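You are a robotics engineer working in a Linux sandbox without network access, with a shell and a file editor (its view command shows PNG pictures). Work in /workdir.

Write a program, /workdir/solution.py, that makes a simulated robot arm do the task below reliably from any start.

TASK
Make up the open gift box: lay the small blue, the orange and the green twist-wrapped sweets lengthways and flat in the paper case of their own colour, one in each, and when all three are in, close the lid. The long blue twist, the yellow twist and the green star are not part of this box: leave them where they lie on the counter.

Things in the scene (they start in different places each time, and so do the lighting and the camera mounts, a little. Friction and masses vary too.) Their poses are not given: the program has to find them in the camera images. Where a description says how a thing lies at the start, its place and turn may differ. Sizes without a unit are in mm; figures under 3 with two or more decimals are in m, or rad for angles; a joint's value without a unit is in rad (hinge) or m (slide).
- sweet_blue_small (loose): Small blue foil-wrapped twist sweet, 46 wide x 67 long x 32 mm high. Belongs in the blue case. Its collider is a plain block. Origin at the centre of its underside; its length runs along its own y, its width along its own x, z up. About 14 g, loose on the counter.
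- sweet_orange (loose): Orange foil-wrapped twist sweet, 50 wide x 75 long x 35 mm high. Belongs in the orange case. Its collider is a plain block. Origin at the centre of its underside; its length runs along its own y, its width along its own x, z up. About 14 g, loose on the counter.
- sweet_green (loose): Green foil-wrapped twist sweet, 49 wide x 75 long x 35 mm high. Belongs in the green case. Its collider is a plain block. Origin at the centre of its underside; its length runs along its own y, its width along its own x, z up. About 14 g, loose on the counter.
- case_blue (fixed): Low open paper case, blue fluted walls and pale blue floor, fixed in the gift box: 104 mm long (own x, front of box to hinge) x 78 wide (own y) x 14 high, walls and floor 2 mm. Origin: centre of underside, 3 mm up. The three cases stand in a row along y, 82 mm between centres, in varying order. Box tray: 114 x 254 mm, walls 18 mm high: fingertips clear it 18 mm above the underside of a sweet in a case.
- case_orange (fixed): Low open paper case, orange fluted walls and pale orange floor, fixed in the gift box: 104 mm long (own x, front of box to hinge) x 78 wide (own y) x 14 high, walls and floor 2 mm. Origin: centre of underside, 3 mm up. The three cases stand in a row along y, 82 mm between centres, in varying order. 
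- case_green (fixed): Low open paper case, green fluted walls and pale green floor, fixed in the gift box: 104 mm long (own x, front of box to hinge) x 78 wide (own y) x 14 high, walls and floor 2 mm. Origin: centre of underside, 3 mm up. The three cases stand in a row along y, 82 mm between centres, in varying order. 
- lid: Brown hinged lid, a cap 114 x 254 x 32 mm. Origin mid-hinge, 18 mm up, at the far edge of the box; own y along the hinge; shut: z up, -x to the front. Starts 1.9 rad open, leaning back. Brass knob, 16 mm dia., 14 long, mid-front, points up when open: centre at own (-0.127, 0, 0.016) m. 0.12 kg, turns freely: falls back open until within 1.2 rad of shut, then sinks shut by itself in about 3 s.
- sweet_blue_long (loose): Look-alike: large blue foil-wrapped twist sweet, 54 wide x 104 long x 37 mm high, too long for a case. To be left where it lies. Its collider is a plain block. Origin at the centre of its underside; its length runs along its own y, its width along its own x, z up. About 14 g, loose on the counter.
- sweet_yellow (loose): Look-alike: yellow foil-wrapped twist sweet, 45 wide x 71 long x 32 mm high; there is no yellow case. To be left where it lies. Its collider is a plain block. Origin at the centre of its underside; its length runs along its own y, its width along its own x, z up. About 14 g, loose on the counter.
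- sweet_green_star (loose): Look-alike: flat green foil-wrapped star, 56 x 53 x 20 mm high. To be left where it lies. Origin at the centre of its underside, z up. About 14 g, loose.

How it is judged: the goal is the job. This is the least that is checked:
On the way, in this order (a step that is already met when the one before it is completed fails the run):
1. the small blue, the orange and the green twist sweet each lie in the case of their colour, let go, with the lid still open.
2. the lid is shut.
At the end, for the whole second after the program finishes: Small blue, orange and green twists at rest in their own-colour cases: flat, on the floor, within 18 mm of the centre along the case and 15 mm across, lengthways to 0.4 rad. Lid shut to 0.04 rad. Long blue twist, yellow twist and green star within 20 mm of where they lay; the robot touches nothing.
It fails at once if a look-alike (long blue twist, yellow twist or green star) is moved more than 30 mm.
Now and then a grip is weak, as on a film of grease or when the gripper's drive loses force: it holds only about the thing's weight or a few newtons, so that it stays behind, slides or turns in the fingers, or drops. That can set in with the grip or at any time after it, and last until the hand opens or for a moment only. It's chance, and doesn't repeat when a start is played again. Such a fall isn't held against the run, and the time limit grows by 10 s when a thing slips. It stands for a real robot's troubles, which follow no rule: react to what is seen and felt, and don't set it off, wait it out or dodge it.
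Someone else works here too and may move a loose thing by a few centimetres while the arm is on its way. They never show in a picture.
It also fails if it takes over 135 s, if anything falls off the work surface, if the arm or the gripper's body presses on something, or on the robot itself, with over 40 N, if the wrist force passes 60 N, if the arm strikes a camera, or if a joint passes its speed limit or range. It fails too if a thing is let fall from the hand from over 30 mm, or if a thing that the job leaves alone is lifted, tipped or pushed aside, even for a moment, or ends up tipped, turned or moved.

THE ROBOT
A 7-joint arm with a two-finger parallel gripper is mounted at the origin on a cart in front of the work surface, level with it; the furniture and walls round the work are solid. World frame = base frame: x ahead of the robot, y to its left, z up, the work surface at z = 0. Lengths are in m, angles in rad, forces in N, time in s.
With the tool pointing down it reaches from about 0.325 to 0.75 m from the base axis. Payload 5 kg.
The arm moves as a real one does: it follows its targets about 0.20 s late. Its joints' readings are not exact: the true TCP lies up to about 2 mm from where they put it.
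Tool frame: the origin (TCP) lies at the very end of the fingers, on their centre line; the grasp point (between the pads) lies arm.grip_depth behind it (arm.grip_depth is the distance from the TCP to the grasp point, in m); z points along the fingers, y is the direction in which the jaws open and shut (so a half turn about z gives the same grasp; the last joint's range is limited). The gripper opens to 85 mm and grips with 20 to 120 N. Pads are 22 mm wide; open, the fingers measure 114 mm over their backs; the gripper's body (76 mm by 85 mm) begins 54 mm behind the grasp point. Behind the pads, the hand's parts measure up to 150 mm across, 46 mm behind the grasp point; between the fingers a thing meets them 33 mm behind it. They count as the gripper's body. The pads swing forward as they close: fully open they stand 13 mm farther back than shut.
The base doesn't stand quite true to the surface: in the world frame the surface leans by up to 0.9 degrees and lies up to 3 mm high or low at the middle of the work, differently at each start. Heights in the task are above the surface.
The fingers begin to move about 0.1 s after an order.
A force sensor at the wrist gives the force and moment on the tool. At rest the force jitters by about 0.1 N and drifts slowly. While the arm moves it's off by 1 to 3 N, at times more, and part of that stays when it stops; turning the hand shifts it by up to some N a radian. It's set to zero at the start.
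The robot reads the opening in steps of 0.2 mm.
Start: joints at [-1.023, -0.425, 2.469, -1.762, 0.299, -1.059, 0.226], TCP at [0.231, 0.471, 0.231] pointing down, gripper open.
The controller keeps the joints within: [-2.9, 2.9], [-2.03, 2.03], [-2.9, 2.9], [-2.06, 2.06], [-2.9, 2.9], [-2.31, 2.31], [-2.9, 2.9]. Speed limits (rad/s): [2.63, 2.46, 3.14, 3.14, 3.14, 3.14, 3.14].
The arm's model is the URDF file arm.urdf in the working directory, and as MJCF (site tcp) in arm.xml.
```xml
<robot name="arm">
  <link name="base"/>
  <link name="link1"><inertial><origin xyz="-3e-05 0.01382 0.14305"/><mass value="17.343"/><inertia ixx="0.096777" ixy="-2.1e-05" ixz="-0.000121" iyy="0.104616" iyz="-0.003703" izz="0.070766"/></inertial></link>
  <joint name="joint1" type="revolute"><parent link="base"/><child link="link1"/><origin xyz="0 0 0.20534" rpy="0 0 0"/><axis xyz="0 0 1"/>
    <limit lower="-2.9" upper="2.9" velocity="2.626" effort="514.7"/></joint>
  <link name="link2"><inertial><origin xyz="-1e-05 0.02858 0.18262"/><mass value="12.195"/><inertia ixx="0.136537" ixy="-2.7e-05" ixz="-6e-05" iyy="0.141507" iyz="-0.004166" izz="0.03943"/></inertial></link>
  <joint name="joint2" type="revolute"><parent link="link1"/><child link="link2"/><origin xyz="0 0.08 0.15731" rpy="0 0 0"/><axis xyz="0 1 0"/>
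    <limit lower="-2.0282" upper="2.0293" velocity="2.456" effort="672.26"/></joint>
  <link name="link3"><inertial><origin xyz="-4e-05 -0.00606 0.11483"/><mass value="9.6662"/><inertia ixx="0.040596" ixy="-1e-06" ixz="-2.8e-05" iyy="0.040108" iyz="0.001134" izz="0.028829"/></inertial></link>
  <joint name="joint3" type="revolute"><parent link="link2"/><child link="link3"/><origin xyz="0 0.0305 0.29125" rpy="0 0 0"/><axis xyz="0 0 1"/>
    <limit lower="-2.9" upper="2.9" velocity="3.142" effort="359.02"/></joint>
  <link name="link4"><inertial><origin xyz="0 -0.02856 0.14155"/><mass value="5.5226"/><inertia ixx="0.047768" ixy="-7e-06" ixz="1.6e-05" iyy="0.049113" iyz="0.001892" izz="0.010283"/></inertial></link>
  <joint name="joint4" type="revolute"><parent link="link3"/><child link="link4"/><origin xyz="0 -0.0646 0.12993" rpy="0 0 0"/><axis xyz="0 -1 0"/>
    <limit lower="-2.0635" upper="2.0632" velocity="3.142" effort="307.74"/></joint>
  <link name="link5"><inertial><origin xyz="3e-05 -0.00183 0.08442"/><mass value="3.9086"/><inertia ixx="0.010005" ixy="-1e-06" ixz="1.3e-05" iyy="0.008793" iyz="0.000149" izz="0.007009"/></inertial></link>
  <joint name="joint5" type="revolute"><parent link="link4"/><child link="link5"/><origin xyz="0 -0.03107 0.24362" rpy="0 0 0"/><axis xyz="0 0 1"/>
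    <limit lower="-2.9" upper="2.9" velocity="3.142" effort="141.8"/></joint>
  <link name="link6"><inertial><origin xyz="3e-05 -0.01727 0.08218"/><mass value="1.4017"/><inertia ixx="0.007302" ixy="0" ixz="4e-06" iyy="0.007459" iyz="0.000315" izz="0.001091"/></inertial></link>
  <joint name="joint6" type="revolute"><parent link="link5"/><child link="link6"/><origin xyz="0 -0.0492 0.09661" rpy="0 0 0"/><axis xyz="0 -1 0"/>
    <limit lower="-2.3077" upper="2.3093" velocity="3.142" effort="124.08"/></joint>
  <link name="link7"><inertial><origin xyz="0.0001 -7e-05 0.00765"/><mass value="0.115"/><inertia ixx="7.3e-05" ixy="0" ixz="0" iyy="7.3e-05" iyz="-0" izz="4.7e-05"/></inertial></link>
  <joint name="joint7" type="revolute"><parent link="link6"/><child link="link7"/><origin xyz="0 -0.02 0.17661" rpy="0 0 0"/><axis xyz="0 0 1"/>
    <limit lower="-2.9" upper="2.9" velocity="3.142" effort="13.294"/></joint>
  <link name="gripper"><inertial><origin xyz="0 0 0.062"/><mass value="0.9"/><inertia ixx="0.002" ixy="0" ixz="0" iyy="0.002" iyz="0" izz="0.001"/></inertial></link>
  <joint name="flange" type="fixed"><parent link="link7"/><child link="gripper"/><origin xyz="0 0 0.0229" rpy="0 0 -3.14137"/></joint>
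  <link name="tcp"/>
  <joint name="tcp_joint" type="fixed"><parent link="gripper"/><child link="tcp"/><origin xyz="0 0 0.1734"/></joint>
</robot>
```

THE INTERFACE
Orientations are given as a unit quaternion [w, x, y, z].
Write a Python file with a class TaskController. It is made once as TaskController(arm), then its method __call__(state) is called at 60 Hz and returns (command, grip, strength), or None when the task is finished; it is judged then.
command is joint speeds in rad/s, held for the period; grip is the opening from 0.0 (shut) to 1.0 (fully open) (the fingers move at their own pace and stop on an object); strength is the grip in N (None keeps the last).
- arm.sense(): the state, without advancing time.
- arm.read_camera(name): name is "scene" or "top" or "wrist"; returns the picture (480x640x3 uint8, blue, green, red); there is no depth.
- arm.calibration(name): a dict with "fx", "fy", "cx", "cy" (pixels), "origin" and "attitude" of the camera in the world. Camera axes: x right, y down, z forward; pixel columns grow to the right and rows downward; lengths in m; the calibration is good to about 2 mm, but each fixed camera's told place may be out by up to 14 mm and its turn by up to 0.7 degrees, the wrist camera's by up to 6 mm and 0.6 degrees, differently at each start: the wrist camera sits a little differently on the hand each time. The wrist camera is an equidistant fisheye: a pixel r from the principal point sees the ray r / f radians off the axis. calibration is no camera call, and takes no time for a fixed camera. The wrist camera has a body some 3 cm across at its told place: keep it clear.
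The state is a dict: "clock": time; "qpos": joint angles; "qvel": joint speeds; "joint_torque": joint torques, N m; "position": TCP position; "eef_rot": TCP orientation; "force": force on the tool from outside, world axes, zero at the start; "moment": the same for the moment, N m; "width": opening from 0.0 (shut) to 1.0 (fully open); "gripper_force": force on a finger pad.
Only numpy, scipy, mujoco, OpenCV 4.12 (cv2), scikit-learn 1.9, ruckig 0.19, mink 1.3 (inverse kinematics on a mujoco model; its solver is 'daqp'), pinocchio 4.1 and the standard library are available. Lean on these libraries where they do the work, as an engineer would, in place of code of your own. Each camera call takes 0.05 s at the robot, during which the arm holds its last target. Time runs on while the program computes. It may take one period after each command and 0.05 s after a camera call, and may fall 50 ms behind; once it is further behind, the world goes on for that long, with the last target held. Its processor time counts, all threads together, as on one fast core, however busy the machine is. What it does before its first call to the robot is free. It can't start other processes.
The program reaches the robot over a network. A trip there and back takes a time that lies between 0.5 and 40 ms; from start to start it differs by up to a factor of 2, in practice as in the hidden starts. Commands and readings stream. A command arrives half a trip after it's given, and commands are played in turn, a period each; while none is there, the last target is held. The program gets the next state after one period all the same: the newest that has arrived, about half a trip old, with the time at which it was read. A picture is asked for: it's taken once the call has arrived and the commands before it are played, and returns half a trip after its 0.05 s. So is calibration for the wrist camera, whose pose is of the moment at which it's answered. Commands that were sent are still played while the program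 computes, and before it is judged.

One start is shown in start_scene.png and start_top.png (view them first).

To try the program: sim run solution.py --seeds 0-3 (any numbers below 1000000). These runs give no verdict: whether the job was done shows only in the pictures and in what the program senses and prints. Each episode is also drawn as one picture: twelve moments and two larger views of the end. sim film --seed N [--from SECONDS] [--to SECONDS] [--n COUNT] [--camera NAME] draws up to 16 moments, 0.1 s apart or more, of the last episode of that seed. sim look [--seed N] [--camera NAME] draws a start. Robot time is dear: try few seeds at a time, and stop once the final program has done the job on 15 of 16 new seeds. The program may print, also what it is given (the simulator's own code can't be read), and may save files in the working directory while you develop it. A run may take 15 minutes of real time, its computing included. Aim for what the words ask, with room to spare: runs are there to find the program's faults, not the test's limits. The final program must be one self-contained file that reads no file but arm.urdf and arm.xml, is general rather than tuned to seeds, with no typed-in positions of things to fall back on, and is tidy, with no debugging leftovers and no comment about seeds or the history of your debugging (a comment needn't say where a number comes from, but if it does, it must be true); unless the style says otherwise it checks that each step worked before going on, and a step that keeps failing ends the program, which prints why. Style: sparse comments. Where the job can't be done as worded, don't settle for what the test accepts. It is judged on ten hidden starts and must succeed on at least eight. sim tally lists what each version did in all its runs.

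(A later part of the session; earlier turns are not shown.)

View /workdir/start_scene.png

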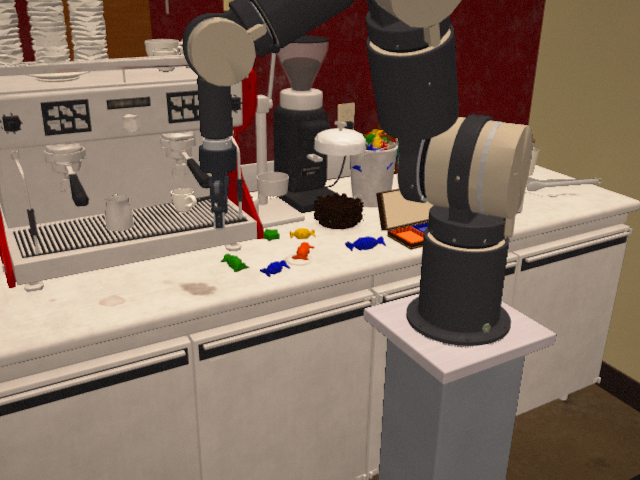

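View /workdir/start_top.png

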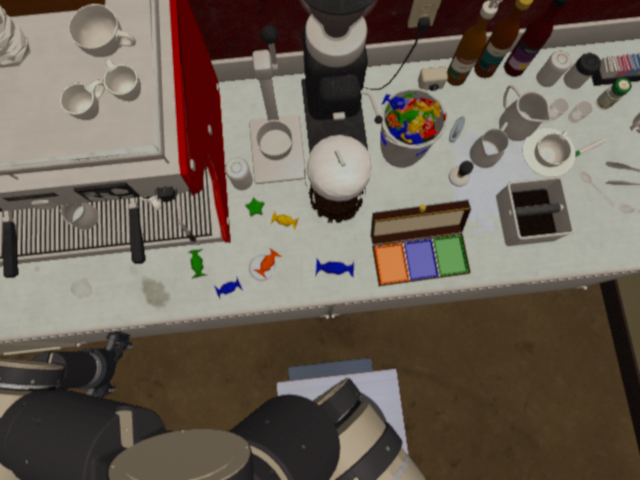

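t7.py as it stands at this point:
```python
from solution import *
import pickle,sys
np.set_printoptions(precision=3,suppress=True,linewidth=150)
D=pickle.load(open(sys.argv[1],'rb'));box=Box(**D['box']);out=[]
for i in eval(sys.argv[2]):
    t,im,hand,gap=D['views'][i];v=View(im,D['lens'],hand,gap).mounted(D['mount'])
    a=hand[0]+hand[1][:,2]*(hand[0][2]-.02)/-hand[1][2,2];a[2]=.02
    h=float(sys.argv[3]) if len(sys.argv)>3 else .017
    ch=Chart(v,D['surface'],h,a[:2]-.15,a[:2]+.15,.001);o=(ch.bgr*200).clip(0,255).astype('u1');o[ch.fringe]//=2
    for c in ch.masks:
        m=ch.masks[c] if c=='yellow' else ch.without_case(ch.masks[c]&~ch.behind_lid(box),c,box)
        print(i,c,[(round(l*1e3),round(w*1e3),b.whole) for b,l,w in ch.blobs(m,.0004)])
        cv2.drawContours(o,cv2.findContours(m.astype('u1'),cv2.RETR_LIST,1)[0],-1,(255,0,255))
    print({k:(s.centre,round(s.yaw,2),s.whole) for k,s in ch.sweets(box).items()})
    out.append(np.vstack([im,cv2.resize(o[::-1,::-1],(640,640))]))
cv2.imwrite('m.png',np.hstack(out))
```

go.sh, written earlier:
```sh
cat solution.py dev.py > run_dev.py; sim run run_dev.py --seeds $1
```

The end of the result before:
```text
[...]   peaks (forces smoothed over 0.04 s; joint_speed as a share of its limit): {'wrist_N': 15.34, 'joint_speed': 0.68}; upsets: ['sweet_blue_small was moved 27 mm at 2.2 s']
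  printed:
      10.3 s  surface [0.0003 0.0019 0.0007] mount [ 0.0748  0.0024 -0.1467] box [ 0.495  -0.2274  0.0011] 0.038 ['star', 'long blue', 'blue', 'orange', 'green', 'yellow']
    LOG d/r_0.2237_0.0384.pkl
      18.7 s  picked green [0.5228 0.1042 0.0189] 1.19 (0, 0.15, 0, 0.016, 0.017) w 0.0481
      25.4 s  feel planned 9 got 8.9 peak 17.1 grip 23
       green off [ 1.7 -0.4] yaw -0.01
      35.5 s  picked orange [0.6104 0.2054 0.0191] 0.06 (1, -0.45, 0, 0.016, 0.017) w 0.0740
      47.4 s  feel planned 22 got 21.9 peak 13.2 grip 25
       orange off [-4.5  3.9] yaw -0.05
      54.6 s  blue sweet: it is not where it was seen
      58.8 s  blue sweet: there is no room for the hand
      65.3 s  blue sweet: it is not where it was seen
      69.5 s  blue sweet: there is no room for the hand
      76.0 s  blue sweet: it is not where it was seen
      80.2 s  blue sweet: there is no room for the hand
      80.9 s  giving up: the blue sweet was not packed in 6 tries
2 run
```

```bash
cd /workdir; sed -i 's/m=ch.masks\[c\] if c==.yellow. else ch.without_case(ch.masks\[c\]&~ch.behind_lid(box),c,box)/m=ch.masks[c] if c=="yellow" else ch.without_case(ch.masks[c]\&~ch.behind_lid(box),c,box)[0]/' t7.py; python -c "
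import pickle,glob
for f in ('d/r_0.2155*','d/r_0.2237_0.0384*'): print([(i,round(v[0],1)) for i,v in enumerate(pickle.load(open(glob.glob(f)[0],'rb'))['views'])])"; python t7.py d/r_0.2155* '(-4,-3,-1)' .022; cp m.png m3.png;  python t7.py d/r_0.2237_0.0384* '(-3,-2,-1)'
```

View /workdir/m3.png

View /workdir/m.png

```text
[(0, 4.1), (1, 5.6), (2, 7.3), (3, 9.1), (4, 10.6), (5, 13.6), (6, 14.8), (7, 22.3), (8, 25.4), (9, 26.8), (10, 28.7), (11, 30.0), (12, 32.1), (13, 33.4), (14, 36.4), (15, 38.3), (16, 39.6), (17, 42.7), (18, 44.5), (19, 45.8), (20, 48.9), (21, 50.7), (22, 52.0), (23, 55.0), (24, 56.9), (25, 58.2)]
[(0, 3.7), (1, 5.2), (2, 6.9), (3, 8.7), (4, 10.3), (5, 13.7), (6, 15.0), (7, 21.0), (8, 27.4), (9, 30.1), (10, 39.5), (11, 48.9), (12, 52.5), (13, 54.6), (14, 56.6), (15, 58.8), (16, 61.0), (17, 63.1), (18, 65.3), (19, 67.3), (20, 69.5), (21, 71.7), (22, 73.8), (23, 76.0), (24, 78.0), (25, 80.2)]
-4 blue [(63, 24, np.False_)]
-4 orange []
-4 green []
-4 yellow [(156, 5, np.False_)]
{'blue': (array([ 0.44 , -0.242,  0.022]), np.float64(1.21), np.False_)}
-3 blue [(63, 23, np.True_)]
-3 orange []
-3 green []
-3 yellow [(63, 27, np.False_)]
{'yellow': (array([ 0.412, -0.114,  0.024]), np.float64(1.52), np.False_), 'blue': (array([ 0.445, -0.241,  0.022]), np.float64(1.32), np.True_)}
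-1 blue [(64, 25, np.False_)]
-1 orange [(43, 11, np.True_)]
-1 green []
-1 yellow [(155, 5, np.False_)]
{'blue': (array([ 0.441, -0.241,  0.022]), np.float64(1.22), np.False_)}
-3 blue [(109, 34, np.True_), (69, 29, np.False_)]
-3 orange [(147, 12, np.False_)]
-3 green []
-3 yellow []
{'blue': (array([0.462, 0.287, 0.018]), np.float64(0.86), np.False_), 'long blue': (array([0.408, 0.354, 0.018]), np.float64(1.36), np.True_)}
-2 blue [(108, 34, np.True_), (68, 29, np.True_)]
-2 orange []
-2 green []
-2 yellow []
{'long blue': (array([0.409, 0.355, 0.018]), np.float64(1.36), np.True_), 'blue': (array([0.463, 0.288, 0.018]), np.float64(0.84), np.True_)}
-1 blue [(66, 27, np.True_), (69, 28, np.True_)]
-1 orange []
-1 green []
-1 yellow []
{'blue': (array([0.408, 0.329, 0.018]), np.float64(1.08), np.True_)}
```

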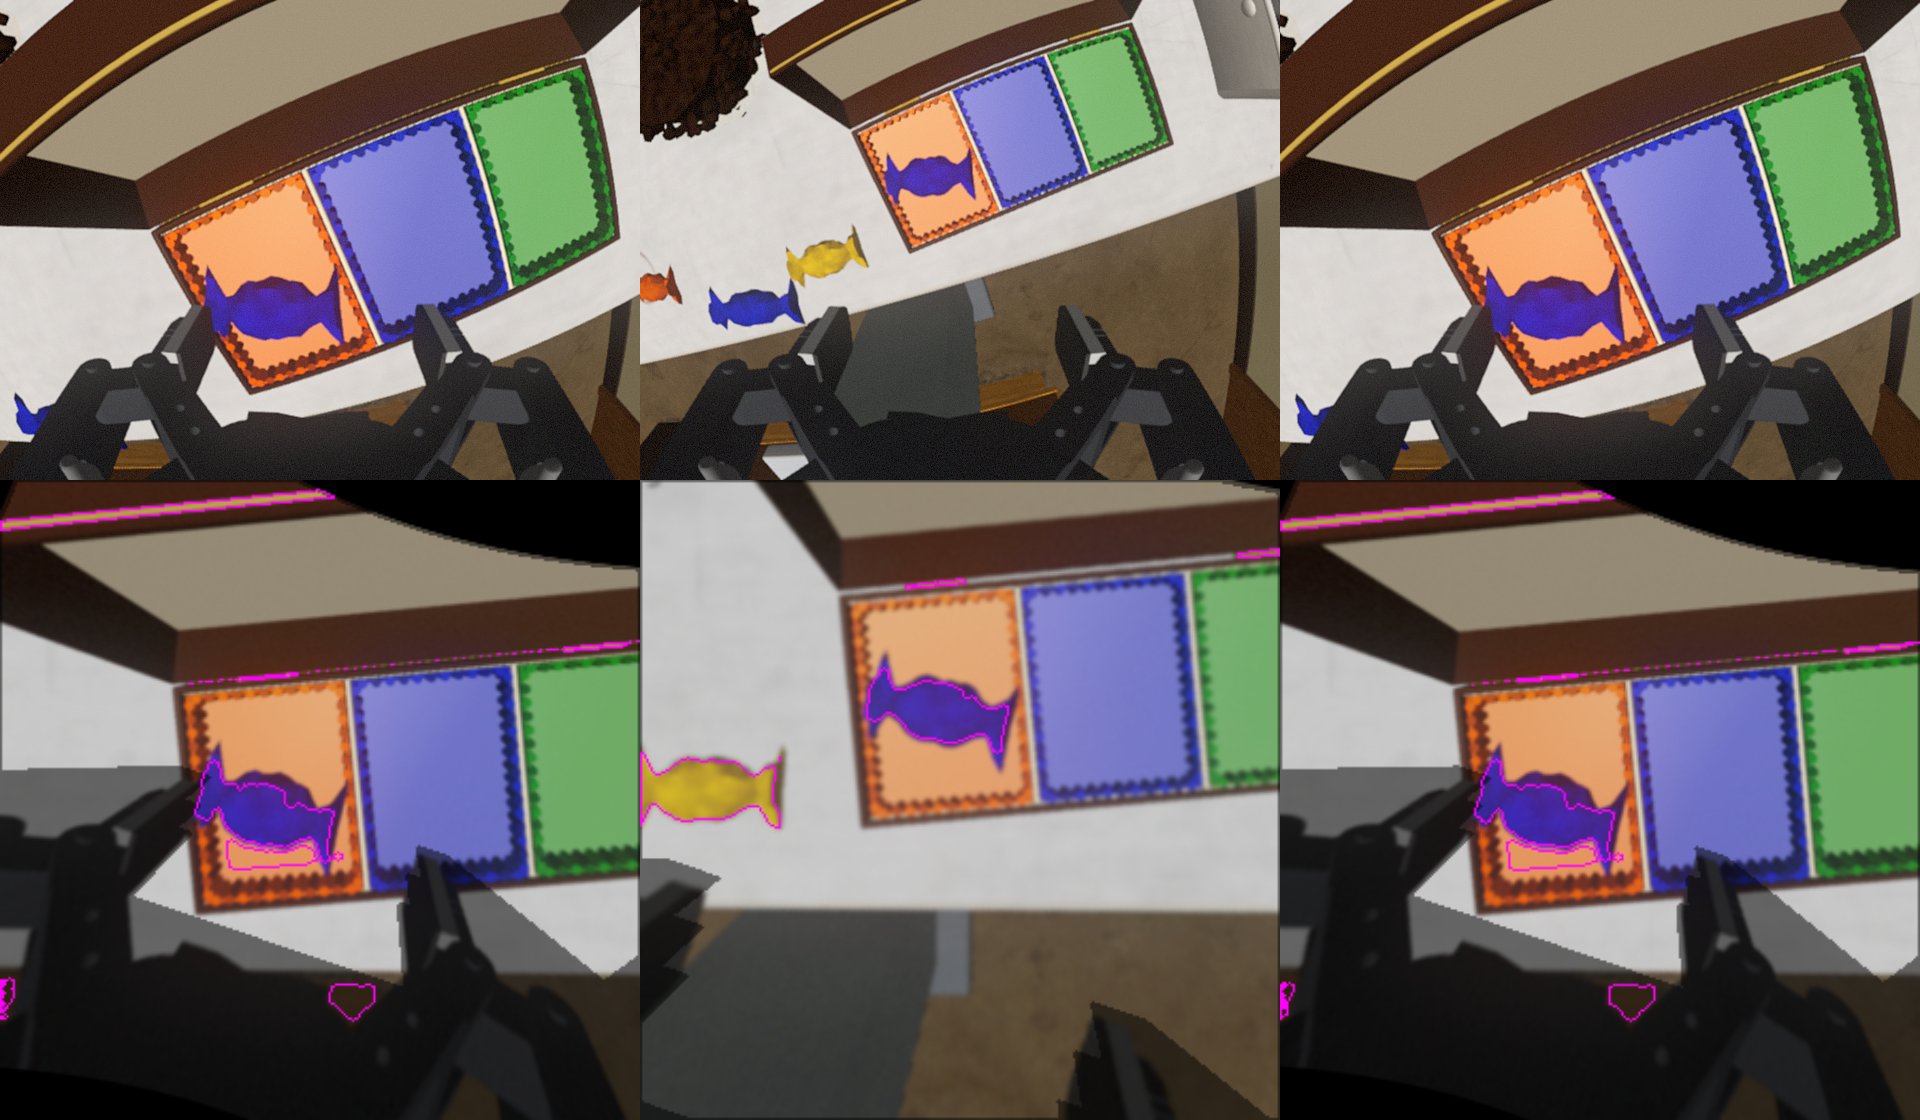

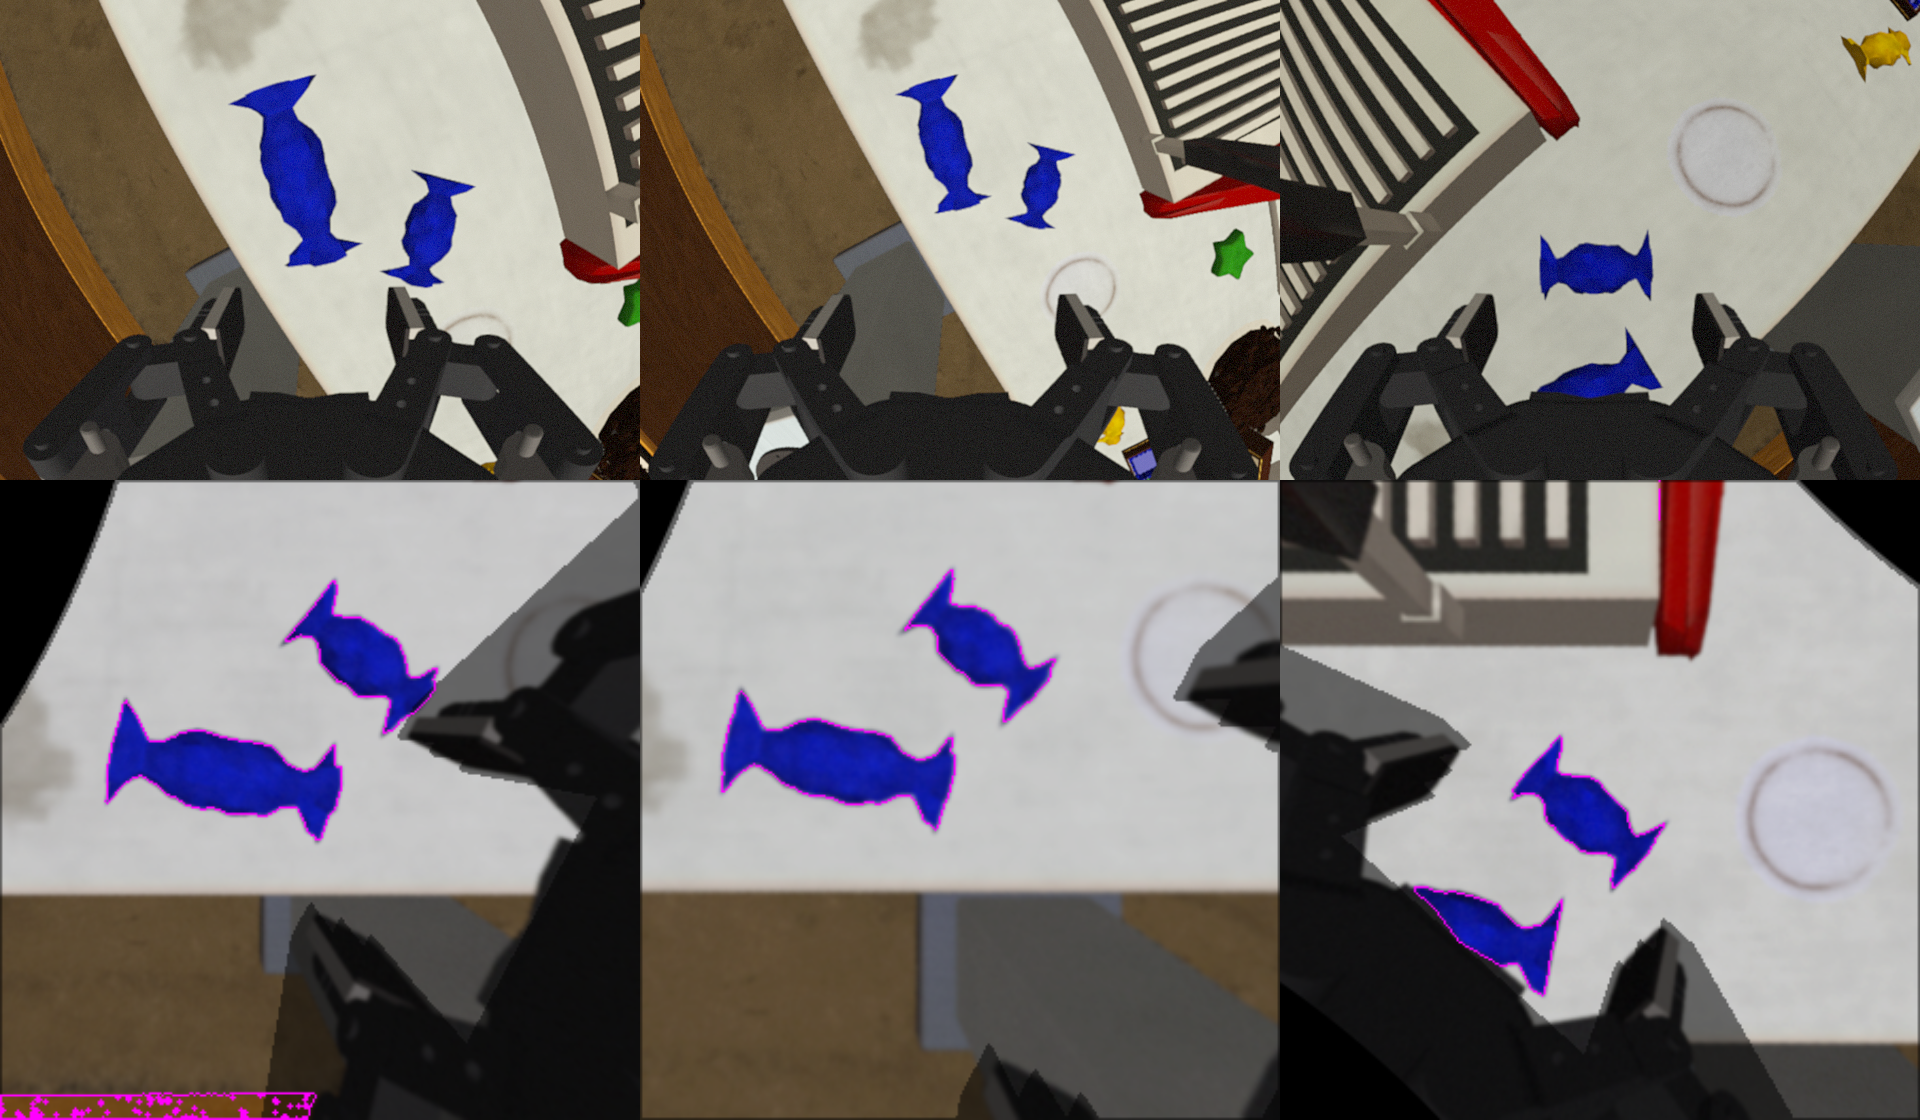

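```bash
cd /workdir && cat -n solution.py | sed -n 1,560p
```

```bash
cd /workdir && cat -n solution.py | sed -n 560,1200p
```

```bash
cd /workdir && cat dev.py inj.py go.sh t7.py show.py t8.py fin.py ed.py; ls d; sim tally | tail -30
```

```text
     1	"""Lay three twist sweets in the cases of their colour and close the gift box."""
     2	import copy
     3	import itertools
     4	from dataclasses import dataclass, replace
     5	
     6	import cv2
     7	import mink
     8	import mujoco
     9	import numpy as np
    10	import ruckig
    11	from scipy.interpolate import CubicSpline
    12	from scipy.optimize import least_squares
    13	from scipy.spatial.transform import Rotation
    14	
    15	DT = 1 / 60
    16	UP = np.array([0.0, 0.0, 1.0])
    17	
    18	# Width, length, height. The sweets that go into the box are named after their colour.
    19	SIZES = {
    20	    "blue": (0.046, 0.067, 0.032),
    21	    "orange": (0.050, 0.075, 0.035),
    22	    "green": (0.049, 0.075, 0.035),
    23	    "long blue": (0.054, 0.104, 0.037),
    24	    "yellow": (0.045, 0.071, 0.032),
    25	    "star": (0.056, 0.056, 0.020),
    26	}
    27	WANTED = ("blue", "orange", "green")
    28	TWINS = {"blue": "long blue", "orange": "yellow", "green": "star"}
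    29	# Hue range in degrees; least chroma and brightness as shares of the counter's white.
    30	COLOURS = {
    31	    "blue": (210, 265, 0.13, 0.0),
    32	    "orange": (7, 33, 0.25, 0.42),
    33	    "green": (80, 155, 0.12, 0.0),
    34	    "yellow": (33, 62, 0.27, 0.42),
    35	}
    36	CASE_HALF = np.array([0.052, 0.039])
    37	CASE_PITCH, CASE_FLOOR, CASE_RIM = 0.082, 0.005, 0.017
    38	CASE_OUTLINE = 0.0145  # height at which a case's coloured outline appears to lie
    39	TRAY_HALF, TRAY_TOP = np.array([0.057, 0.127]), 0.018
    40	LID_OPEN, LID_RELEASE, LID_THICK = 1.9, 1.0, 0.032
    41	KNOB = np.array([-0.127, 0.0, 0.016])
    42	
    43	# The searched part of the counter, and keep-out volumes for the fixed furniture round it.
    44	WORK_LOW, WORK_HIGH = np.array([0.32, -0.50]), np.array([0.72, 0.56])
    45	KEEP_OUT_BOXES = [
    46	    ((0.529, 0.243, 0.0), (1.1, 1.1, 0.12)),  # espresso machine, drip tray
    47	    ((0.552, 0.243, 0.0), (1.1, 1.1, 0.56)),  # espresso machine, body
    48	    ((0.695, 0.020, 0.0), (1.1, 0.24, 0.14)),  # shaker and press
    49	    ((0.770, -0.20, 0.0), (1.1, 0.24, 0.70)),  # grinder and press lever
    50	    ((0.435, -0.70, 0.0), (0.60, -0.503, 0.11)),  # knock box
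    51	]
    52	KEEP_OUT_RODS = [
    53	    ((0.448, 0.422, 0.251), (0.58, 0.422, 0.274), 0.018),  # filter handle
    54	    ((0.516, 0.313, 0.120), (0.533, 0.312, 0.34), 0.009),  # steam wand
    55	    ((0.535, 0.306, 0.419), (0.57, 0.306, 0.419), 0.024),  # steam knob
    56	    ((0.635, -0.058, 0.0), (0.635, -0.058, 0.33), 0.084),  # bean jar
    57	    ((0.765, -0.270, 0.0), (0.765, -0.270, 0.22), 0.085),  # bucket
    58	    ((0.660, -0.416, 0.0), (0.660, -0.416, 0.085), 0.024),  # tamper
    59	]
    60	# The least and the comfortable distance between the robot and each obstacle.
    61	MARGINS = {"room": (0.003, 0.022), "tray": (0.001, 0.003), "lid": (0.003, 0.011),
    62	           **dict.fromkeys(SIZES, (0.002, 0.008))}
    63	ARM_RODS = [
    64	    ("link2", (0, 0.03, 0.10), (0, 0.03, 0.29), 0.088),
    65	    ("link3", (0, -0.13, 0.13), (0, 0.09, 0.13), 0.088),
    66	    ("link4", (0, -0.03, 0.08), (0, -0.03, 0.26), 0.070),
    67	    ("link5", (0, 0, 0), (0, 0, 0.06), 0.060),
    68	    ("link5", (0, -0.088, 0.097), (0, 0.08, 0.097), 0.060),
    69	    ("link6", (0, -0.02, 0.05), (0, -0.02, 0.18), 0.034),
    70	    ("gripper", (0, 0, -0.02), (0, 0, 0.10), 0.043),
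    71	]
    72	
    73	MAX_GAP, PAD_HALF, GRIP_FORCE = 0.085, 0.011, 20.0
    74	JOINT_SPEEDS = np.array([1.5, 1.4, 1.8, 1.8, 1.9, 1.9, 2.2])
    75	SWIVELS = (-0.9, -0.45, 0.0, 0.5, -1.3, 1.0)  # values of joint 3, the redundant one, best first
    76	TILTS = (0.0, 0.15, -0.15, 0.3, 0.45, 0.6, 0.75, -0.45, -0.6)
    77	BLIND_TILT = -0.2  # tilted further back, the camera looks too slantwise to be of use
    78	READY = np.array([0.32, 0.24, 0.22])  # in front of the counter, for changing to the working posture
    79	HUBS = ((0.47, 0.08), (0.40, 0.15), (0.36, 0.32))
    80	HOVER, LOW_HOVER = 0.065, 0.030
    81	LIFTS = (HOVER / 2 * UP, HOVER * UP)
    82	TRIES = 6
    83	
    84	
    85	class Failure(Exception):
    86	    """The job cannot go on."""
    87	
    88	
    89	class Retry(Exception):
    90	    """This attempt at a step went wrong."""
    91	
    92	
    93	def rot(axis, angle):
    94	    return Rotation.from_euler(axis, angle).as_matrix()
    95	
    96	
    97	def from_quat(quat):
    98	    return Rotation.from_quat(quat, scalar_first=True).as_matrix()
    99	
   100	
   101	def hand_down(yaw, tilt=0.0):
   102	    """Tool pointing down, camera side towards yaw, tilted about the jaw axis."""
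   103	    return rot("z", yaw) @ np.diag([1.0, -1.0, -1.0]) @ rot("y", tilt)
   104	
   105	
   106	def wrap(angle, period=2 * np.pi):
   107	    return (angle + period / 2) % period - period / 2
   108	
   109	
   110	def setback(gap):
   111	    """How far the fingertips stand behind the TCP at this opening."""
   112	    return 0.0572 - np.sqrt(0.0575 ** 2 - (gap / 2 - 0.0055) ** 2)
   113	
   114	
   115	def disc(radius):
   116	    return cv2.getStructuringElement(cv2.MORPH_ELLIPSE, (2 * int(radius) + 1,) * 2)
   117	
   118	
   119	@dataclass
   120	class Sweet:
   121	    centre: np.ndarray
   122	    yaw: float
   123	    whole: bool = True
   124	
   125	
   126	@dataclass
   127	class Box:
   128	    """Origin under the middle case; own x points to the hinge."""
   129	    origin: np.ndarray
   130	    yaw: float
   131	    slots: dict
   132	
   133	    def to_world(self, local):
   134	        return self.origin + np.asarray(local) @ rot("z", self.yaw).T
   135	
   136	    def to_local(self, point):
   137	        return (point - self.origin) @ rot("z", self.yaw)
   138	
   139	    def case(self, colour, height):
   140	        return self.to_world([0.0, self.slots[colour] * CASE_PITCH, height])
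   141	
   142	    def on_lid(self, local, angle):
   143	        return self.to_world(rot("y", angle) @ local + [TRAY_HALF[0], 0.0, TRAY_TOP])
   144	
   145	    def covers(self, points, margin=0.0):
   146	        return (np.abs(self.to_local(points)[..., :2]) < TRAY_HALF + margin).all(-1)
   147	
   148	
   149	@dataclass
   150	class Grasp:
   151	    q: np.ndarray
   152	    pos: np.ndarray
   153	    rot: np.ndarray
   154	    gap: float
   155	    span: float
   156	    sweet: Sweet
   157	    style: tuple
   158	
   159	    def load(self, name):
   160	        """Half size, place and turn of the sweet in the tool frame."""
   161	        width, length, height = SIZES[name]
   162	        return [length / 2, width / 2, height / 2], self.inside(), self.rot.T @ rot("z", self.sweet.yaw)
   163	
   164	    def inside(self):
   165	        """The sweet's centre in the tool frame."""
   166	        return (self.sweet.centre - self.pos) @ self.rot
   167	
   168	    def release_gap(self):
   169	        return min(self.span + 0.012, MAX_GAP)
   170	
   171	
   172	class View:
   173	    """A picture with its camera; a wrist picture also has the hand's pose and opening."""
   174	
   175	    def __init__(self, image, lens, hand=None, gap=0.0):
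   176	        self.image, self.hand, self.gap = image, hand, gap
   177	        self.focal = np.array([lens["fx"], lens["fy"]])
   178	        self.middle = np.array([lens["cx"], lens["cy"]])
   179	        self.origin, self.rot = np.asarray(lens["origin"]), from_quat(lens["attitude"])
   180	
   181	    def mounted(self, mount):
   182	        pos, turn = self.hand
   183	        view = copy.copy(self)
   184	        view.origin, view.rot = pos + turn @ mount[0], turn @ mount[1]
   185	        return view
   186	
   187	    def project(self, points):
   188	        p = (points - self.origin) @ self.rot
   189	        if self.hand is None:
   190	            return p[..., :2] / p[..., 2:] * self.focal + self.middle
   191	        r = np.hypot(p[..., :1], p[..., 1:2]) + 1e-9
   192	        return p[..., :2] * (np.arctan2(r, p[..., 2:]) / r) * self.focal + self.middle
   193	
   194	    def fisheye_rays(self, pixels):
   195	        a = (pixels - self.middle) / self.focal
   196	        r = np.linalg.norm(a, axis=-1, keepdims=True)
   197	        return np.concatenate([a * np.sinc(r / np.pi), np.cos(r)], -1)
   198	
   199	    def behind_hand(self, points):
   200	        if self.hand is None:
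   201	            return np.zeros(points.shape[:-1], bool)
   202	        pos, turn = self.hand
   203	        eye = (self.origin - pos) @ turn
   204	        ray = (points - self.origin) @ turn
   205	        slope = ray / np.maximum(-ray[..., :1], 1e-6)
   206	        hidden = slope[..., 2] < 1.1
   207	        for x in (-PAD_HALF, 0.0, PAD_HALF):
   208	            cross = eye + slope * (eye[0] - x)
   209	            up, out = -setback(self.gap) - cross[..., 2], np.abs(cross[..., 1]) - self.gap / 2
   210	            hidden |= (up > -0.001) & (out > -0.001) & (out < 0.012 + up)
   211	        return hidden
   212	
   213	
   214	class Chart:
   215	    """A view redrawn to scale on a level of the counter, with a mask for each colour."""
   216	
   217	    def __init__(self, view, surface, height, low=WORK_LOW, high=WORK_HIGH, step=0.002):
   218	        self.view, self.step = view, step
   219	        xy = np.stack(np.meshgrid(*map(np.arange, low, high, (step, step)), indexing="ij"), -1)
   220	        self.points = np.dstack([xy, surface[0] + xy @ surface[1:] + height])
   221	        uv = view.project(self.points).astype(np.float32)
   222	        seen = ((uv > 1) & (uv < (638, 478))).all(-1) & ~view.behind_hand(self.points)
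   223	        sight = self.points - view.origin
   224	        seen &= np.hypot(sight[..., 0], sight[..., 1]) < -1.15 * sight[..., 2]
   225	        self.fringe = cv2.erode(seen.astype(np.uint8), disc(1), borderValue=0) == 0
   226	        coarse = view.image[::8, ::8].reshape(-1, 3).astype(np.float32)
   227	        darkest = coarse.min(1)
   228	        white = np.median(coarse[darkest >= np.percentile(darkest, 85)], 0)
   229	        smooth = view.image if view.hand is None else cv2.GaussianBlur(view.image, (0, 0), 1.0)
   230	        self.bgr = cv2.remap(smooth, uv, None, cv2.INTER_LINEAR) / white
   231	        hue, saturation, value = cv2.split(cv2.cvtColor(self.bgr, cv2.COLOR_BGR2HSV))
   232	        self.masks = {
   233	            colour: ((hue > a) & (hue < b) & (saturation * value > chroma) & (value > bright))
   234	            for colour, (a, b, chroma, bright) in COLOURS.items()}
   235	
   236	    def morph(self, mask, operation, radius):
   237	        return cv2.morphologyEx(mask.astype(np.uint8), operation, disc(radius / self.step)) > 0
   238	
   239	    def blobs(self, mask, least_area, depth=None):
   240	        """Yields a Sweet, length and width for each patch; given depths, centred where it is thickest."""
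   241	        _, labels, stats, _ = cv2.connectedComponentsWithStats(mask.astype(np.uint8))
   242	        areas = stats[1:, cv2.CC_STAT_AREA] * self.step ** 2
   243	        for i in np.flatnonzero(areas > least_area):
   244	            patch = labels == i + 1
   245	            points = self.points[patch]
   246	            spread, axes = np.linalg.eigh(np.cov(points[:, :2].T))
   247	            width, length = np.sqrt(12 * spread)
   248	            yaw = np.arctan2(axes[1, 1], axes[0, 1])
   249	            whole = self.fringe[patch].sum() * self.step < 0.008
   250	            centre = points.mean(0)
   251	            if depth is not None and depth[patch].any():
   252	                weights = np.maximum(0.0, depth[patch] - 0.7 * depth[patch].max())
   253	                centre = np.average(points, axis=0, weights=weights)
   254	            yield Sweet(centre, yaw, whole), length, width
   255	
   256	    def cases(self):
   257	        found = {}
   258	        for colour in WANTED:
   259	            # In strong light the pale orange floor looks yellow.
   260	            paper = self.masks[colour] | (self.masks["yellow"] & (colour == "orange"))
   261	            solid = self.morph(paper, cv2.MORPH_CLOSE, 0.003)
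   262	            solid = self.morph(solid, cv2.MORPH_OPEN, 0.024)
   263	            for blob, length, width in self.blobs(solid, 0.005):
   264	                if blob.whole and np.abs((length, width) - 2 * CASE_HALF).max() < 0.015:
   265	                    found.setdefault(colour, blob.centre)
   266	        return found
   267	
   268	    def along_sight(self, z):
   269	        eye = self.view.origin
   270	        return eye + (self.points - eye) * (z - eye[2]) / (self.points[..., 2:] - eye[2])
   271	
   272	    def without_case(self, mask, colour, box):
   273	        """The mask less the case, and each point's depth inside what is darker than the floor.
   274	
   275	        The walls hide a sweet's ends, so in its case only its thick body tells where it lies.
   276	        """
   277	        centre = box.to_local(box.case(colour, 0))[:2]
   278	        inset = [(CASE_HALF - np.abs(box.to_local(self.along_sight(box.origin[2] + z))[..., :2]
   279	                                     - centre)).min(-1) for z in (CASE_FLOOR, CASE_RIM)]
   280	        case = np.maximum(*inset) > -0.006
   281	        floor = np.minimum(*inset) > 0.008
   282	        if not (case & mask).any():
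   283	            return mask, None
   284	        white = self.bgr.min(-1)
   285	        pale = np.where(floor & (self.bgr.max(-1) > white + 0.12), white, 0).astype(np.float32)
   286	        pale = cv2.dilate(pale, np.ones((int(0.05 / self.step) | 1,) * 2, np.uint8))
   287	        dark = mask & (~case | (white < pale - 0.11))
   288	        # The walls are as dark as the sweet, but too thin to be its body.
   289	        sure = (self.morph(dark & (floor | ~case), cv2.MORPH_OPEN, 0.002)
   290	                | self.morph(dark, cv2.MORPH_OPEN, 0.012))
   291	        solid = self.morph(dark, cv2.MORPH_CLOSE, 0.0015).astype(np.uint8)
   292	        depth = cv2.distanceTransform(solid, cv2.DIST_L2, cv2.DIST_MASK_PRECISE)
   293	        near = np.maximum(*inset) > -0.03
   294	        return sure | (mask & self.morph(sure, cv2.MORPH_CLOSE, 0.012)), depth * near
   295	
   296	    def behind_lid(self, box):
   297	        turn, hinge = rot("yz", [LID_OPEN, box.yaw]), box.on_lid(np.zeros(3), 0)
   298	        eye, ray = (self.view.origin - hinge) @ turn, (self.points - self.view.origin) @ turn
   299	        hidden = np.zeros(self.fringe.shape, bool)
   300	        for depth in (0.0, LID_THICK):
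   301	            share = (depth - eye[2]) / (ray[..., 2:] + 1e-9)
   302	            hit = eye[:2] + share * ray[..., :2] + [TRAY_HALF[0], 0]
   303	            hidden |= (np.abs(share[..., 0] - 0.5) < 0.5) & (np.abs(hit) < TRAY_HALF + 0.003).all(-1)
   304	        return hidden
   305	
   306	    def sweets(self, box):
   307	        found, hidden = [], self.behind_lid(box) | (self.bgr.min(-1) > 0.75)
   308	        for colour, mask in self.masks.items():
   309	            if self.view.hand is None or colour == "yellow":
   310	                mask, depth = mask & ~hidden & ~box.covers(self.points, 0.002), None
   311	            else:
   312	                mask, depth = self.without_case(mask & ~hidden, colour, box)
   313	            for blob, length, width in self.blobs(mask, 0.0007, depth):
   314	                name = colour
   315	                if colour == "blue" and length > 0.09:
   316	                    name = "long blue"
   317	                elif colour == "green" and length < 1.45 * width:
   318	                    name = "star"
   319	                misfit = abs(length / SIZES[name][1] - 1) + 5 * max(0.0, width - 0.04)
   320	                if misfit < 0.4 and blob.centre[0] > WORK_LOW[0] + 0.025:
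   321	                    found.append((not blob.whole, misfit, name, blob))
   322	        found.sort(key=lambda entry: entry[:2], reverse=True)
   323	        return {name: blob for _, _, name, blob in found}
   324	
   325	
   326	def box_from_cases(cases):
   327	    order = sorted(cases, key=lambda colour: cases[colour][1])
   328	    row = cases[order[2]] - cases[order[0]]
   329	    if abs(np.linalg.norm(row) - 2 * CASE_PITCH) > 0.02:
   330	        raise Failure("the three cases do not stand in a row")
   331	    origin = np.mean(list(cases.values()), 0) - CASE_RIM * UP
   332	    return Box(origin, np.arctan2(-row[0], row[1]), dict(zip(order, (-1, 0, 1))))
   333	
   334	
   335	def pad_outline(views):
   336	    """Rays, in the camera's frame, along the inner outline of both open pads."""
   337	    grey = np.max([cv2.GaussianBlur(v.image, (0, 0), 0.7).mean(-1) for v in views], 0)
   338	    view = views[0]
   339	    pos, turn = view.hand
   340	    middle = int(view.project(pos)[0])
   341	    pixels, sides = [], []
   342	    for side in (-1, 1):
   343	        corner = pos + turn @ [-PAD_HALF, side * view.gap / 2, -setback(view.gap)]
   344	        u, v = view.project(corner).astype(int)
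   345	        way = np.sign(u - middle)
   346	        columns, rows = u + way * np.arange(-35, 50), np.arange(v - 55, v + 60)
   347	        patch = grey[np.ix_(rows, columns)]
   348	        black = np.percentile(patch, 8)
   349	        edge = np.full(len(rows), np.inf)
   350	        for i, row in enumerate(patch):
   351	            k = np.argmax(row < black + 22)
   352	            if k > 4 and row[k - 4] > black + 45:
   353	                edge[i] = np.interp(-(black + row[k - 4]) / 2, -row[k - 4:k + 2], range(k - 4, k + 2))
   354	        top = np.argmax(edge < 65)
   355	        for i in range(top + 8, min(top + 68, len(rows)), 3):
   356	            if np.isfinite(edge[i]):
   357	                pixels.append((columns[0] + way * edge[i], rows[i]))
   358	                sides.append(side)
   359	    if min(sides.count(-1), sides.count(1)) < 8:
   360	        raise Retry("the wrist camera does not show both pads")
   361	    return view.fisheye_rays(np.array(pixels)), np.array(sides)
   362	
   363	
   364	def adjust(told_mount, box, pads, gap, cases=(), sweets=()):
   365	    """Bundle adjustment of the wrist camera's mount, the counter's plane and the box.
   366	
   367	    cases and sweets hold (view, name, point on the line of sight).
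   368	    """
   369	    rays, sides = pads
   370	    starts = {name: point[:2] for _, name, point in sweets}
   371	    names = list(starts)
   372	    pixels = [view.project(point) for view, _, point in (*cases, *sweets)]
   373	
   374	    def unpack(x):
   375	        mount = told_mount[0] + x[:3], Rotation.from_rotvec(x[3:6]).as_matrix() @ told_mount[1]
   376	        origin = np.append(x[9:11], x[6] + x[9:11] @ x[7:9])
   377	        return mount, x[6:9], Box(origin, x[11], box.slots)
   378	
   379	    def residuals(x):
   380	        mount, surface, moved = unpack(x)
   381	        ray = rays @ mount[1].T
   382	        hit = mount[0] + ray * ((sides * gap / 2 - mount[0][1]) / ray[:, 1])[:, None]
   383	        off_pad = np.maximum(-PAD_HALF - hit[:, 0], hit[:, 2] + setback(gap))
   384	        out = [off_pad / 0.0015, x[:3] / 0.004, x[3:6] / 0.006, x[7:9] / 0.012,
   385	               [(x[6] + 0.5 * x[7]) / 0.004], (x[9:12] - first[9:12]) / 0.1]
   386	        things = [(view, moved.case(name, 0)[:2], CASE_OUTLINE) for view, name, _ in cases]
   387	        things += [(view, x[12:].reshape(-1, 2)[names.index(name)], SIZES[name][2] / 2)
   388	                   for view, name, _ in sweets]
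   389	        for (view, xy, height), pixel in zip(things, pixels):
   390	            point = np.append(xy, surface[0] + xy @ surface[1:] + height)
   391	            out.append((view.mounted(mount).project(point) - pixel) / 1.2)
   392	        return np.concatenate(out)
   393	
   394	    x = first = np.concatenate([np.zeros(9), box.origin[:2], [box.yaw], *starts.values()])
   395	    for loss in ("soft_l1", "cauchy"):
   396	        fit = least_squares(residuals, x, loss=loss, f_scale=2.0, x_scale=0.005, max_nfev=12)
   397	        x = fit.x
   398	    if np.median(np.abs(fit.fun)) > 2 or np.abs(x[:3]).max() > 0.012 or np.abs(x[3:9]).max() > 0.025:
   399	        raise Retry("the wrist pictures do not agree with each other")
   400	    return unpack(x)
   401	
   402	
   403	class Planner:
   404	    """Inverse kinematics and clearance checks on a model of the arm and its surroundings."""
   405	
   406	    def __init__(self):
   407	        spec = mujoco.MjSpec.from_file("arm.xml")
   408	        kind = mujoco.mjtGeom
   409	        for name in MARGINS:
   410	            spec.worldbody.add_body(name=name, mocap=True)
   411	
   412	        def block(body, low, high):
   413	            spec.body(body).add_geom(type=kind.mjGEOM_BOX, pos=np.add(high, low) / 2,
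   414	                                     size=np.subtract(high, low) / 2)
   415	
   416	        for low, high in KEEP_OUT_BOXES:
   417	            block("room", low, high)
   418	        for name, (width, length, height) in SIZES.items():
   419	            half = np.array([length, width, height]) / 2
   420	            block(name, -half, half)
   421	        block("tray", [*-TRAY_HALF, 0], [*TRAY_HALF, TRAY_TOP])
   422	        front, end, wall = -2 * TRAY_HALF[0], TRAY_HALF[1], 0.005
   423	        block("lid", [front, -end, LID_THICK - wall], [0, end, LID_THICK])
   424	        for x in (front, -wall):
   425	            block("lid", [x, -end, 0], [x + wall, end, LID_THICK])
   426	        for y in (-end, end - wall):
   427	            block("lid", [front, y, 0], [0, y + wall, LID_THICK])
   428	        block("lid", KNOB - 0.008, KNOB + 0.008)
   429	        for body, start, stop, radius in [("room", *rod) for rod in KEEP_OUT_RODS] + ARM_RODS:
   430	            spec.body(body).add_geom(type=kind.mjGEOM_CYLINDER, fromto=[*start, *stop],
   431	                                     size=[radius, 0, 0], mass=0)
   432	        tool = spec.body("gripper").add_body(pos=spec.site("tcp").pos)
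   433	        tool.add_geom(name="camera", size=[0.021, 0, 0], pos=[0.01] * 3)
   434	        for name in ("pad-1", "pad1", "knuckle-1", "knuckle1", "inner links", "outer links", "load"):
   435	            tool.add_geom(name=name, type=kind.mjGEOM_BOX, size=[0.07] * 3, pos=[0.01] * 3,
   436	                          euler=[0.1, 0, 0])
   437	        self.model = spec.compile()
   438	        self.config = mink.Configuration(self.model)
   439	        self.data = self.config.data
   440	        self.task = mink.FrameTask("tcp", "site", 1.0, 0.3, lm_damping=1e-3)
   441	        self.swivel_held = mink.DofFreezingTask(self.model, [2])
   442	        self.nudges = Rotation.from_rotvec(0.003 * np.vstack([np.eye(3), -np.eye(3)])).as_matrix()
   443	        self.limits = self.model.jnt_range[:, 1] - 0.04
   444	        on_arm = self.model.body_rootid[self.model.geom_bodyid] == self.model.body("link1").id
   445	        self.own, self.others = np.flatnonzero(on_arm), np.flatnonzero(~on_arm)
   446	        self.parts = (self.model.geom_bodyid[self.own] < self.model.body("link6").id).astype(int)
   447	        self.margins = [MARGINS[self.model.body(b).name] for b in self.model.geom_bodyid[self.others]]
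   448	
   449	    def shape(self, name, half, pos=(0, 0, 0), turn=np.eye(3)):
   450	        geom = self.model.geom(name)
   451	        geom.size, geom.pos = half, pos
   452	        geom.quat = Rotation.from_matrix(turn).as_quat(scalar_first=True)
   453	        geom.rbound = np.linalg.norm(half)
   454	
   455	    def put(self, name, pos, turn):
   456	        slot = self.model.body(name).mocapid[0]
   457	        self.data.mocap_pos[slot] = pos
   458	        self.data.mocap_quat[slot] = Rotation.from_matrix(turn).as_quat(scalar_first=True)
   459	
   460	    def set_scene(self, surface, box, sweets, without=None):
   461	        self.put("room", surface[0] * UP, rot("xy", [surface[2], -surface[1]]))
   462	        self.put("tray", box.origin, rot("z", box.yaw))
   463	        self.put("lid", box.on_lid(np.zeros(3), 0), rot("yz", [LID_OPEN, box.yaw]))
   464	        for name in SIZES:
   465	            sweet = sweets[name] if name in sweets and name != without else Sweet(-UP, 0.0)
   466	            self.put(name, sweet.centre, rot("z", sweet.yaw))
   467	
   468	    def set_hand(self, gap, load=None):
   469	        """load is the half size, place and turn of a held sweet in the tool frame."""
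   470	        tip = -setback(gap)
   471	        for side in (-1, 1):
   472	            self.shape(f"pad{side}", [PAD_HALF, 0.0073, 0.019],
   473	                       [0, side * (gap / 2 + 0.0073), tip - 0.019])
   474	            self.shape(f"knuckle{side}", [0.015, 0.0163, 0.016],
   475	                       [0, side * (gap / 2 + 0.0163), tip - 0.054])
   476	        self.shape("inner links", [0.02, gap / 2 + 0.014, 0.02], [0, 0, -0.07])
   477	        self.shape("outer links", [0.015, 0.065 + 0.06 * gap, 0.02], [0, 0, -0.1])
   478	        self.shape("load", *(load or ([0.001] * 3, [0, 0, -0.1])))
   479	
   480	    def distance(self, own, other):
   481	        """mj_geomDistance can give a false 0 for parallel edges; a tiny turn clears it."""
   482	        for nudge in self.nudges:
   483	            gap = mujoco.mj_geomDistance(self.model, self.data, own, other, 0.025, None)
   484	            if abs(gap) > 1e-9:
   485	                break
   486	            self.data.geom_xmat[own] = (self.data.geom_xmat[own].reshape(3, 3) @ nudge).ravel()
   487	        return gap
   488	
   489	    def slacks(self, q):
   490	        """For the hand and the arm: 1 if comfortably clear, 0 at the least allowed distance."""
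   491	        self.config.update(q)
   492	        pos, bound = self.data.geom_xpos, self.model.geom_rbound
   493	        apart = np.linalg.norm(pos[self.own, None] - pos[self.others], axis=-1)
   494	        least = np.ones(2)
   495	        for i, j in np.argwhere(apart - bound[self.own, None] - bound[self.others] < 0.025):
   496	            (low, high), part = self.margins[j], self.parts[i]
   497	            slack = (self.distance(self.own[i], self.others[j]) - low) / (high - low)
   498	            least[part] = min(least[part], slack)
   499	        return least
   500	
   501	    def slack(self, q):
   502	        return -np.inf if q is None else self.slacks(q).min()
   503	
   504	    def pose(self, q):
   505	        self.config.update(q)
   506	        return self.data.site_xpos[0].copy(), self.data.site_xmat[0].reshape(3, 3).copy()
   507	
   508	    def solve(self, seed, pos, turn):
   509	        """Joints for this pose, keeping the seed's joint 3; None if there are none."""
   510	        self.config.update(np.clip(seed, -self.limits, self.limits))
   511	        self.task.set_target(mink.SE3.from_rotation_and_translation(mink.SO3.from_matrix(turn), pos))
   512	        for _ in range(14):
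   513	            if np.abs(self.task.compute_error(self.config)).max() < 1e-4:
   514	                return self.config.q if (np.abs(self.config.q) < self.limits).all() else None
   515	            step = mink.solve_ik(self.config, [self.task], 1.0, "daqp", 1e-7, limits=[],
   516	                                 constraints=[self.swivel_held])
   517	            self.config.integrate_inplace(step, min(1.0, 0.5 / (np.abs(step).max() + 1e-9)))
   518	        return None
   519	
   520	    def reach(self, pos, turn, swivel):
   521	        bearing = np.arctan2(pos[1], pos[0])
   522	        roll = wrap(bearing - np.arctan2(turn[1, 0], turn[0, 0]) + 0.55 * swivel)
   523	        seed = [bearing - 0.55 * swivel, 1.05, swivel, -1.4, -swivel, -1.0, roll]
   524	        return self.solve(np.array(seed), pos, turn)
   525	
   526	    def best(self, options, judge):
   527	        """The cheapest of (cost, option) pairs once judge(option) has added its own cost."""
   528	        best_cost, best = np.inf, None
   529	        for cost, option in sorted(options, key=lambda pair: pair[0]):
   530	            if cost >= best_cost:
   531	                break
   532	            verdict = judge(*option)
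   533	            if verdict and cost + verdict[0] < best_cost:
   534	                best_cost, best = cost + verdict[0], verdict[1]
   535	        return best
   536	
   537	    def station(self, pos, turn, offsets=(), swivels=SWIVELS):
   538	        """A cost and joints for a pose that is also clear at the offsets from it, or None."""
   539	        verdicts = []
   540	        for rank, swivel in enumerate(swivels):
   541	            q, slacks = self.reach(pos, turn, swivel), np.ones(2)
   542	            for offset in (0.0, *offsets):
   543	                there = None if q is None else self.solve(q, pos + offset, turn)
   544	                slacks = np.minimum(slacks, (1, -1) if there is None else self.slacks(there))
   545	                if slacks.min() < 0:
   546	                    break
   547	            else:
   548	                verdicts.append((4 * (1 - slacks.min()) ** 2 + 0.15 * rank, q))
   549	            if slacks[0] < 0 or slacks[1] >= min(slacks[0], 0.85):
   550	                break
   551	        return min(verdicts, key=lambda verdict: verdict[0], default=None)
   552	
   553	    def through(self, q, points):
   554	        """Knots that take the tool through the points without turning it."""
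   555	        turn = self.pose(q)[1]
   556	        knots = [q]
   557	        for pos in points:
   558	            knots.append(self.solve(knots[-1], pos, turn))
   559	            if knots[-1] is None:
   560	                raise Retry("a move is out of reach")
```

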